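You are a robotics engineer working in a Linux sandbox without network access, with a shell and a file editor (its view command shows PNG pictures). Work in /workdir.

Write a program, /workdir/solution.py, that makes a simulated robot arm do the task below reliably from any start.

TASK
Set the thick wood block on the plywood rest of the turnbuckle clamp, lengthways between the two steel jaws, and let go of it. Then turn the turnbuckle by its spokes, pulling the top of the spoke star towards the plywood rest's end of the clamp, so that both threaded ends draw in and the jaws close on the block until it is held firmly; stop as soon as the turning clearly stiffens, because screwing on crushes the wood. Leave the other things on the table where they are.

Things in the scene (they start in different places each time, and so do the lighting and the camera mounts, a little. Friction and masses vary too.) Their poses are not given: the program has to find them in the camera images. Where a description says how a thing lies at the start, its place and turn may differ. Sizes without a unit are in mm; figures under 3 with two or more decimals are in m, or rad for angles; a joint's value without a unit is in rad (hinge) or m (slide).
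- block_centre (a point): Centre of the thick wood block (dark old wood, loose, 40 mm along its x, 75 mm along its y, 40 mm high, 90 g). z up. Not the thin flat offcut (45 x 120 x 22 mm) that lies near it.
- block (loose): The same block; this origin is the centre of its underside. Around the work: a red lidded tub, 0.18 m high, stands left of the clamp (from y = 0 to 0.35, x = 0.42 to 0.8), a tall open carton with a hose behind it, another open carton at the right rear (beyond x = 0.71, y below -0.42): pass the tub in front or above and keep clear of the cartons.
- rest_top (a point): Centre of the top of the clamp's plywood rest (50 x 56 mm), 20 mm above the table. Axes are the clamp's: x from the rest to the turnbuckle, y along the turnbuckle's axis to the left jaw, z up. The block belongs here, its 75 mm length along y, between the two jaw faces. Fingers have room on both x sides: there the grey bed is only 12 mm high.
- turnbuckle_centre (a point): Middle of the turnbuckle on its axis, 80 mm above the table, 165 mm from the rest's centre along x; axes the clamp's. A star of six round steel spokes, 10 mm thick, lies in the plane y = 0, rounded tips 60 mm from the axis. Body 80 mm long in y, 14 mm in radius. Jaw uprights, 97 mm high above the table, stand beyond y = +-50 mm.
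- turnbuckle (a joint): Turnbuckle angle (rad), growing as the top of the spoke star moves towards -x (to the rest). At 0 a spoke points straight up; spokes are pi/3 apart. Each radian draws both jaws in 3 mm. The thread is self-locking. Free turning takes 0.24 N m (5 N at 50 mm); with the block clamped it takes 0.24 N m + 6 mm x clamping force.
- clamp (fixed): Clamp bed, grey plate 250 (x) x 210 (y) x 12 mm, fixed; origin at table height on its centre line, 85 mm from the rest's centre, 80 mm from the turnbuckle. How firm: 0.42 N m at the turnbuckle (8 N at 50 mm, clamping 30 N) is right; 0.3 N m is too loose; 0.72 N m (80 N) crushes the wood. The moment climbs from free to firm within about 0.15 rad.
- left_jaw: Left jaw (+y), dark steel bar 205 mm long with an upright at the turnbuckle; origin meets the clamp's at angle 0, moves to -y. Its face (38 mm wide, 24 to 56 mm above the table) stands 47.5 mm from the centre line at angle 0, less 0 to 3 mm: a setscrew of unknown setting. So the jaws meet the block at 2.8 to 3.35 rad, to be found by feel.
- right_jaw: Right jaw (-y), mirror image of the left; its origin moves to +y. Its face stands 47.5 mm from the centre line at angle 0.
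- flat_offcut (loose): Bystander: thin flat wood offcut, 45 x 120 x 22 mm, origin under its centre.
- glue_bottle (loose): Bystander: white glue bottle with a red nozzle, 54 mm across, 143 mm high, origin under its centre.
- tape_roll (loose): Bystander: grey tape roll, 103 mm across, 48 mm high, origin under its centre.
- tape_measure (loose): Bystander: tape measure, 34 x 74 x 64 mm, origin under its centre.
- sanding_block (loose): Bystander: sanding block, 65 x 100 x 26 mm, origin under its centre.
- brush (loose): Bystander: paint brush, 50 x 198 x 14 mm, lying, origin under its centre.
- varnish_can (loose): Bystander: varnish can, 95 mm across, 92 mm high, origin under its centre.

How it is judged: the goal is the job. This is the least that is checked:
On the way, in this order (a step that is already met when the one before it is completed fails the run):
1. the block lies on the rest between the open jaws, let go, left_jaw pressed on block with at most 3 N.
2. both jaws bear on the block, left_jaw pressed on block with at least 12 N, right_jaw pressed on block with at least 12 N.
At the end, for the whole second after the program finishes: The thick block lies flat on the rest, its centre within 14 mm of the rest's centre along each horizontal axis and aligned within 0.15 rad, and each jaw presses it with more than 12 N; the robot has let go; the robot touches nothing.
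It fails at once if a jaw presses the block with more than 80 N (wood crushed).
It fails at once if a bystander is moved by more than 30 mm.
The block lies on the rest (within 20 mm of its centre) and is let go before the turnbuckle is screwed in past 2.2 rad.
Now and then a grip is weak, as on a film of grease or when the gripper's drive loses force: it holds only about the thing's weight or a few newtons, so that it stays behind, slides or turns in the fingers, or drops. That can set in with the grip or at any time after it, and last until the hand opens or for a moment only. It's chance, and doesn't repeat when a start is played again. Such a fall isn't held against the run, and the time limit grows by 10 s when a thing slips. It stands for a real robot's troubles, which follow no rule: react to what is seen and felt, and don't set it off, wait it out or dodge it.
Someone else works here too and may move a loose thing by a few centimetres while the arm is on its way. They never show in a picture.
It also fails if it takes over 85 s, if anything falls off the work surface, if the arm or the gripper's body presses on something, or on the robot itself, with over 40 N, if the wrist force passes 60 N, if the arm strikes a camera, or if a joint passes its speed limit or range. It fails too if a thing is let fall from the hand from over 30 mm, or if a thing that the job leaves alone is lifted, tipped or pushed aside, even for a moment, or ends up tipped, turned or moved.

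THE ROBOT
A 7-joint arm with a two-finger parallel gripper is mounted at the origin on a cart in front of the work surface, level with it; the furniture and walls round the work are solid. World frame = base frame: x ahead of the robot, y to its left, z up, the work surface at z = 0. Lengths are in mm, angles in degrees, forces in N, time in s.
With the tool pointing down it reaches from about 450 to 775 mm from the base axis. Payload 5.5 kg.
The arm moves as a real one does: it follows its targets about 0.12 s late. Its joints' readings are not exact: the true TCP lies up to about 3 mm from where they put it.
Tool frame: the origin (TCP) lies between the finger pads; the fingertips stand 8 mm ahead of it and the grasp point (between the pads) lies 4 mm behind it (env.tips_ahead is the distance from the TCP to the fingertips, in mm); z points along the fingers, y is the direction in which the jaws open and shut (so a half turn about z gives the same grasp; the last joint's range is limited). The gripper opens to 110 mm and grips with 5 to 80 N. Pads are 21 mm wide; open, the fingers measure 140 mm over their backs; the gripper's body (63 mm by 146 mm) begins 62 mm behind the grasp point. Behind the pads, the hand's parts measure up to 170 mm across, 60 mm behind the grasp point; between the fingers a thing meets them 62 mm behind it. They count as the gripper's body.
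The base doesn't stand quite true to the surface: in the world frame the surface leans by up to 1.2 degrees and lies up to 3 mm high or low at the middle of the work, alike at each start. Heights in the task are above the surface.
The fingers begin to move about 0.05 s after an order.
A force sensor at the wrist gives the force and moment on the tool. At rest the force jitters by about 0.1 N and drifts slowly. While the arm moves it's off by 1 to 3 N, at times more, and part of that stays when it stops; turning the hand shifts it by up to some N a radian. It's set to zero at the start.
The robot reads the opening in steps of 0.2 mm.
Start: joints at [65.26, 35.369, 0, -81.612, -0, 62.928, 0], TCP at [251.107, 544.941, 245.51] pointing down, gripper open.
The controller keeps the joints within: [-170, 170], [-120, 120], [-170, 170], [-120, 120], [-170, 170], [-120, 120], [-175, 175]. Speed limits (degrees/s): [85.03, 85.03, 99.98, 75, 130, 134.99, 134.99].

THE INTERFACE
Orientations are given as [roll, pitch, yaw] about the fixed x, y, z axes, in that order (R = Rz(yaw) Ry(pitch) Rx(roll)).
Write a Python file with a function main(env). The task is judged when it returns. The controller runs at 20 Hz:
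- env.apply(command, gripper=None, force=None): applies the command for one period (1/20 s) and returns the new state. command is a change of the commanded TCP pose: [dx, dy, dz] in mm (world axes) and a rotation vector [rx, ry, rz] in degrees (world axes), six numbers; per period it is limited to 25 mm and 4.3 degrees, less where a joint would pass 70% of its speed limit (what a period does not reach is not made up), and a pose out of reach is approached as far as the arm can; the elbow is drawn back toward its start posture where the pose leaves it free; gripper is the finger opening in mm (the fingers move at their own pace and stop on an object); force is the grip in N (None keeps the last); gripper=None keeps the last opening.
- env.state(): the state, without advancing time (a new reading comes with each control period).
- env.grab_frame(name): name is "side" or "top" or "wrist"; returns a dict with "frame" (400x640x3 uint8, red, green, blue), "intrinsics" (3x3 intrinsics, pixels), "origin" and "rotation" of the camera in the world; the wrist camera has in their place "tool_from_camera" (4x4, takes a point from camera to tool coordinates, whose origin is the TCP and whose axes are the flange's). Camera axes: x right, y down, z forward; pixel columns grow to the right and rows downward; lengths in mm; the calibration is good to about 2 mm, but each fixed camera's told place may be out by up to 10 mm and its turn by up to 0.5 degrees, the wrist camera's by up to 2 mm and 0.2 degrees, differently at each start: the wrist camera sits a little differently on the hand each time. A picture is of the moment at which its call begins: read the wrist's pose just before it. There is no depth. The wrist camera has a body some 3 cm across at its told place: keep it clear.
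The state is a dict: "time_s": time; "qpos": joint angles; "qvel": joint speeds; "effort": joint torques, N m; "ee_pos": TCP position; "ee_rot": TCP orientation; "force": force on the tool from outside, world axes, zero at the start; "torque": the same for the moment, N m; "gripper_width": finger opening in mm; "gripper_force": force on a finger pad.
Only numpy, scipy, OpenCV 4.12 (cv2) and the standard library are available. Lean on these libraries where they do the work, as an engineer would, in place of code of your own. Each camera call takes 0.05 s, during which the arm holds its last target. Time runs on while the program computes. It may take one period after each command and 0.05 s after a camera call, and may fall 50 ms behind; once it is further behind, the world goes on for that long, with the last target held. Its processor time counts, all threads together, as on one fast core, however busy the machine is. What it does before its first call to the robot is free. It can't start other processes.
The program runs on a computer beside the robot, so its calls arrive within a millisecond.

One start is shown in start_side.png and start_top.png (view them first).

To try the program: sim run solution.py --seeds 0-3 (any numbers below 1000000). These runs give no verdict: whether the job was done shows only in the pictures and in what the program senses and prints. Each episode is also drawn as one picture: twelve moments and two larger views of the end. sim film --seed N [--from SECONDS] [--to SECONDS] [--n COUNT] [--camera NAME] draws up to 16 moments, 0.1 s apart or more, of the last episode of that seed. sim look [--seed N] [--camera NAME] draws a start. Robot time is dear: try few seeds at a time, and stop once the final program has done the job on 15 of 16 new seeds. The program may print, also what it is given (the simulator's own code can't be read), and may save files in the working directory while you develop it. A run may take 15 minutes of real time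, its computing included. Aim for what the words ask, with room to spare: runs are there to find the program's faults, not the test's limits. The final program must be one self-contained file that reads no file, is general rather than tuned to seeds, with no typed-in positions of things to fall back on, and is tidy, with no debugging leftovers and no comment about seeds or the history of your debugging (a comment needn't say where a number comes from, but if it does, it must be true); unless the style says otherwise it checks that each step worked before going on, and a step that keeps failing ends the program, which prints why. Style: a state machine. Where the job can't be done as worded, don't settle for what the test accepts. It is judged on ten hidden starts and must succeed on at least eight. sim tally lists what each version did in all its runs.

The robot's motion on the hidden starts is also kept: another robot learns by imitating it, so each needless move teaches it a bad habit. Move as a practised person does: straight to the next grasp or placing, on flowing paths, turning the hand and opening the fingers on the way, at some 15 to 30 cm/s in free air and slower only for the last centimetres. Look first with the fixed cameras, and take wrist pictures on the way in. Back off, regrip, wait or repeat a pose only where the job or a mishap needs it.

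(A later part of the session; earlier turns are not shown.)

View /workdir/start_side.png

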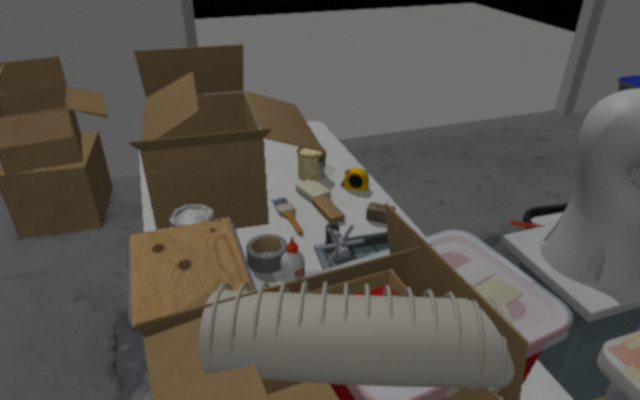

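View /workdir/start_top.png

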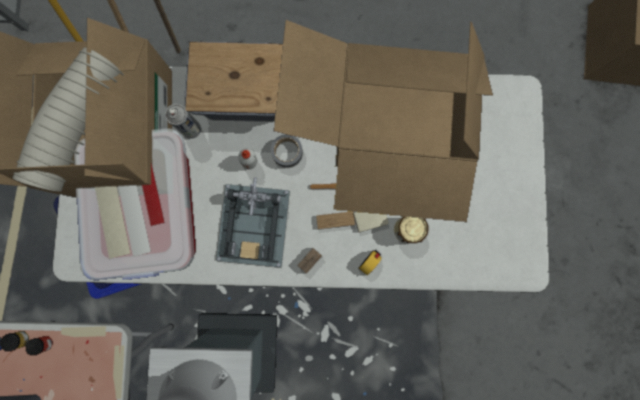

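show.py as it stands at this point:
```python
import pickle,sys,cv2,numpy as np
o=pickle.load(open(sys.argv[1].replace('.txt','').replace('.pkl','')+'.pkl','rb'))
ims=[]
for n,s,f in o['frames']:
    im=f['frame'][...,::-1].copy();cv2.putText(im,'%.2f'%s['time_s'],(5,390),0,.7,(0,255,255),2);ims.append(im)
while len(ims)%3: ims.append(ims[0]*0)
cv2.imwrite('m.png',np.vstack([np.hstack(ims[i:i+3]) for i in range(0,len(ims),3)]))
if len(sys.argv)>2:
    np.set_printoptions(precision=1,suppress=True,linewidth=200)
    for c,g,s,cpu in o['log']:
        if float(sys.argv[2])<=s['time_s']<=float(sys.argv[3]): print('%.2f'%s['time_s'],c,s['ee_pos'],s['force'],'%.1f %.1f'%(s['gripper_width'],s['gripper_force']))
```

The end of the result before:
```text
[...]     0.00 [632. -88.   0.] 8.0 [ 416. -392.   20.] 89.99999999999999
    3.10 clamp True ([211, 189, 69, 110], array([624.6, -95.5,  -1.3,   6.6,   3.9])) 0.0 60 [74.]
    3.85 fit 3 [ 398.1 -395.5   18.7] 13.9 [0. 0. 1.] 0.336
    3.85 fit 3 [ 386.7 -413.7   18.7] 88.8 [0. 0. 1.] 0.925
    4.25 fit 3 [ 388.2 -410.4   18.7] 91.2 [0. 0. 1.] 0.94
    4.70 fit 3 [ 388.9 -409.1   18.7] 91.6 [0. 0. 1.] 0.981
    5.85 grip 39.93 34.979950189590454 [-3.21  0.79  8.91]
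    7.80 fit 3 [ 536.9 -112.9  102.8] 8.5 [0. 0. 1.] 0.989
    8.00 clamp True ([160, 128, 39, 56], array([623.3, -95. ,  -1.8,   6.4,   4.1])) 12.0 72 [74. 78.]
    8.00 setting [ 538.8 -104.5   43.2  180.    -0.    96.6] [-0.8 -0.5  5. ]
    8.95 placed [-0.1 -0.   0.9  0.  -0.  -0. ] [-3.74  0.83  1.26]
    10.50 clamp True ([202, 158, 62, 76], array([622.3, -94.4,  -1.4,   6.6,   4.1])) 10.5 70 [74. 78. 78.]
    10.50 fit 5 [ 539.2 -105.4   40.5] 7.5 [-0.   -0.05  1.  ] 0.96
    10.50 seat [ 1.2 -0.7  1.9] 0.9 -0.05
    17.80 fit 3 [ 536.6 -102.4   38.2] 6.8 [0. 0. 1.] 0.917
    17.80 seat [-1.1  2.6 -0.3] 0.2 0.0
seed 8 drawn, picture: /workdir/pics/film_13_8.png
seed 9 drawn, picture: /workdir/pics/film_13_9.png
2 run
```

```bash
cd /workdir; cat > pk.py <<'E'
import pickle,sys,numpy as np
np.set_printoptions(precision=1,suppress=True,linewidth=200)
for n in sys.argv[1:]:
    L=pickle.load(open(n.replace('.txt','').replace('.pkl','')+'.pkl','rb'))['log']
    F=np.array([np.linalg.norm(s['force']) for _,_,s,_ in L]);i=F.argmax();print(n)
    for c,g,s,cpu in L[i-3:i+3]: print('  %.2f'%s['time_s'],s['ee_pos'],s['force'],'%.1f %.1f'%(s['gripper_width'],s['gripper_force']))
E
python3 pk.py d/r_9221497293 d/r_9221618063; python3 show.py d/r_9221497293 5.6 6;python3 show.py d/r_9221497293 8.1 8.7; grep plan d/r_9221535131.txt; python3 show.py d/r_9221535131; cp m.png m2.png; python3 show.py d/r_9221677830; python3 -c "
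import cv2,numpy as np;a=cv2.imread('m.png');cv2.imwrite('m.png',np.vstack([a[:1200],cv2.imread('m2.png')]))"
```

View /workdir/m.png

```text
d/r_9221497293
  8.35 [ 485.7 -209.3   47.9] [ 0.8  1.4 -1. ] 39.9 6.0
  8.40 [ 485.7 -209.3   46.8] [ 1.3  1.4 -0.7] 39.9 6.0
  8.45 [ 485.8 -209.3   45.9] [-0.7  1.6 10.7] 39.9 6.0
  8.50 [ 485.8 -209.3   45.6] [-13.6   8.1  68.6] 39.9 35.1
  8.55 [ 485.8 -209.3   45.3] [-0.1  2.2 -0.7] 48.9 0.0
  8.60 [ 485.8 -209.3   45.5] [ 0.8  1.8 -0. ] 65.8 0.0
d/r_9221618063
  8.85 [ 538.7 -104.5   47.2] [-3.  -0.2 -1.7] 39.9 6.0
  8.90 [ 538.7 -104.5   45.5] [-2.6  0.  -1.5] 39.9 6.0
  8.95 [ 538.7 -104.5   44.1] [-3.7  0.8  1.3] 39.9 6.0
  9.00 [ 538.8 -104.4   43.8] [-18.3   4.1  59.8] 39.9 35.0
  9.05 [ 538.8 -104.5   43.5] [-4.2 -0.  -1.3] 48.9 0.0
  9.10 [ 538.7 -104.5   43.7] [-3.5  0.  -0.2] 65.8 0.0
5.60 [ 0.  0. -1.  0.  0.  0.] [ 465.2 -414.2   30.5] [-0.2  0.5 -0.8] 55.9 0.0
5.65 [ 0.   0.  -0.4  0.   0.   0. ] [ 465.2 -414.2   28.8] [ 0.1  0.1 -1. ] 55.9 0.0
5.70 [0. 0. 0. 0. 0. 0.] [ 465.2 -414.2   27.7] [-0.  -0.  -0.7] 55.9 0.0
5.75 [0. 0. 0. 0. 0. 0.] [ 465.2 -414.2   27.1] [ 0.1  0.4 -0.3] 46.9 0.0
5.80 [0. 0. 0. 0. 0. 0.] [ 465.3 -414.2   27. ] [-1.   1.   7.4] 39.9 35.0
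5.85 [0. 0. 2. 0. 0. 0.] [ 465.3 -414.2   27. ] [-0.4  0.4  1.4] 39.9 35.0
5.90 [0. 0. 4. 0. 0. 0.] [ 465.2 -414.1   27.6] [-0.2  0.3 -2.6] 39.9 35.0
5.95 [0. 0. 6. 0. 0. 0.] [ 465.1 -414.1   29.6] [-0.5  0.3 -3.3] 39.9 35.0
6.00 [0. 0. 8. 0. 0. 0.] [ 465.1 -414.    33.5] [-0.8 -0.6 -2.8] 39.9 35.0
8.10 [ 0.   0.  -2.1  0.   0.   0. ] [ 485.7 -209.3   57.5] [ 0.6  1.6 -1.1] 39.9 6.0
8.15 [ 0.   0.  -1.7  0.   0.   0. ] [ 485.7 -209.3   54.6] [ 1.3  1.2 -1.3] 39.9 6.0
8.20 [ 0.   0.  -1.3  0.   0.   0. ] [ 485.6 -209.2   52.3] [ 1.2  2.1 -1.8] 39.9 6.0
8.25 [ 0.  0. -1.  0.  0.  0.] [ 485.7 -209.2   50.5] [ 0.6  1.5 -1.5] 39.9 6.0
8.30 [ 0.  0. -1.  0.  0.  0.] [ 485.7 -209.3   49.1] [ 0.7  1.6 -0.8] 39.9 6.0
8.35 [ 0.  0. -1.  0.  0.  0.] [ 485.7 -209.3   47.9] [ 0.8  1.4 -1. ] 39.9 6.0
8.40 [ 0.  0. -1.  0.  0.  0.] [ 485.7 -209.3   46.8] [ 1.3  1.4 -0.7] 39.9 6.0
8.45 [ 0.  0. -1.  0.  0.  0.] [ 485.8 -209.3   45.9] [-0.7  1.6 10.7] 39.9 6.0
8.50 [ 0.1 -0.   2.2 -0.  -0.   0. ] [ 485.8 -209.3   45.6] [-13.6   8.1  68.6] 39.9 35.1
8.55 [0. 0. 0. 0. 0. 0.] [ 485.8 -209.3   45.3] [-0.1  2.2 -0.7] 48.9 0.0
8.60 [0. 0. 0. 0. 0. 0.] [ 485.8 -209.3   45.5] [ 0.8  1.8 -0. ] 65.8 0.0
8.65 [0. 0. 2. 0. 0. 0.] [ 485.8 -209.3   45.8] [ 0.9  1.6 -0.8] 85.4 0.0
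8.70 [0. 0. 4. 0. 0. 0.] [ 485.7 -209.3   46.6] [ 0.9  1.5 -1.6] 101.2 0.0
0.00 plan [ 580. -416.   27.  180.  -24.  270.] 260.0
4.00 plan [ 607.1 -393.6   33.5  180.   -24.   278.5] 259.99714229238305
4.25 plan [ 607.1 -393.1   33.5  180.   -24.   278.5] 259.99714229238305
4.70 plan [ 606.6 -392.9   28.5  180.   -12.   278.6] 259.99714229238305
```

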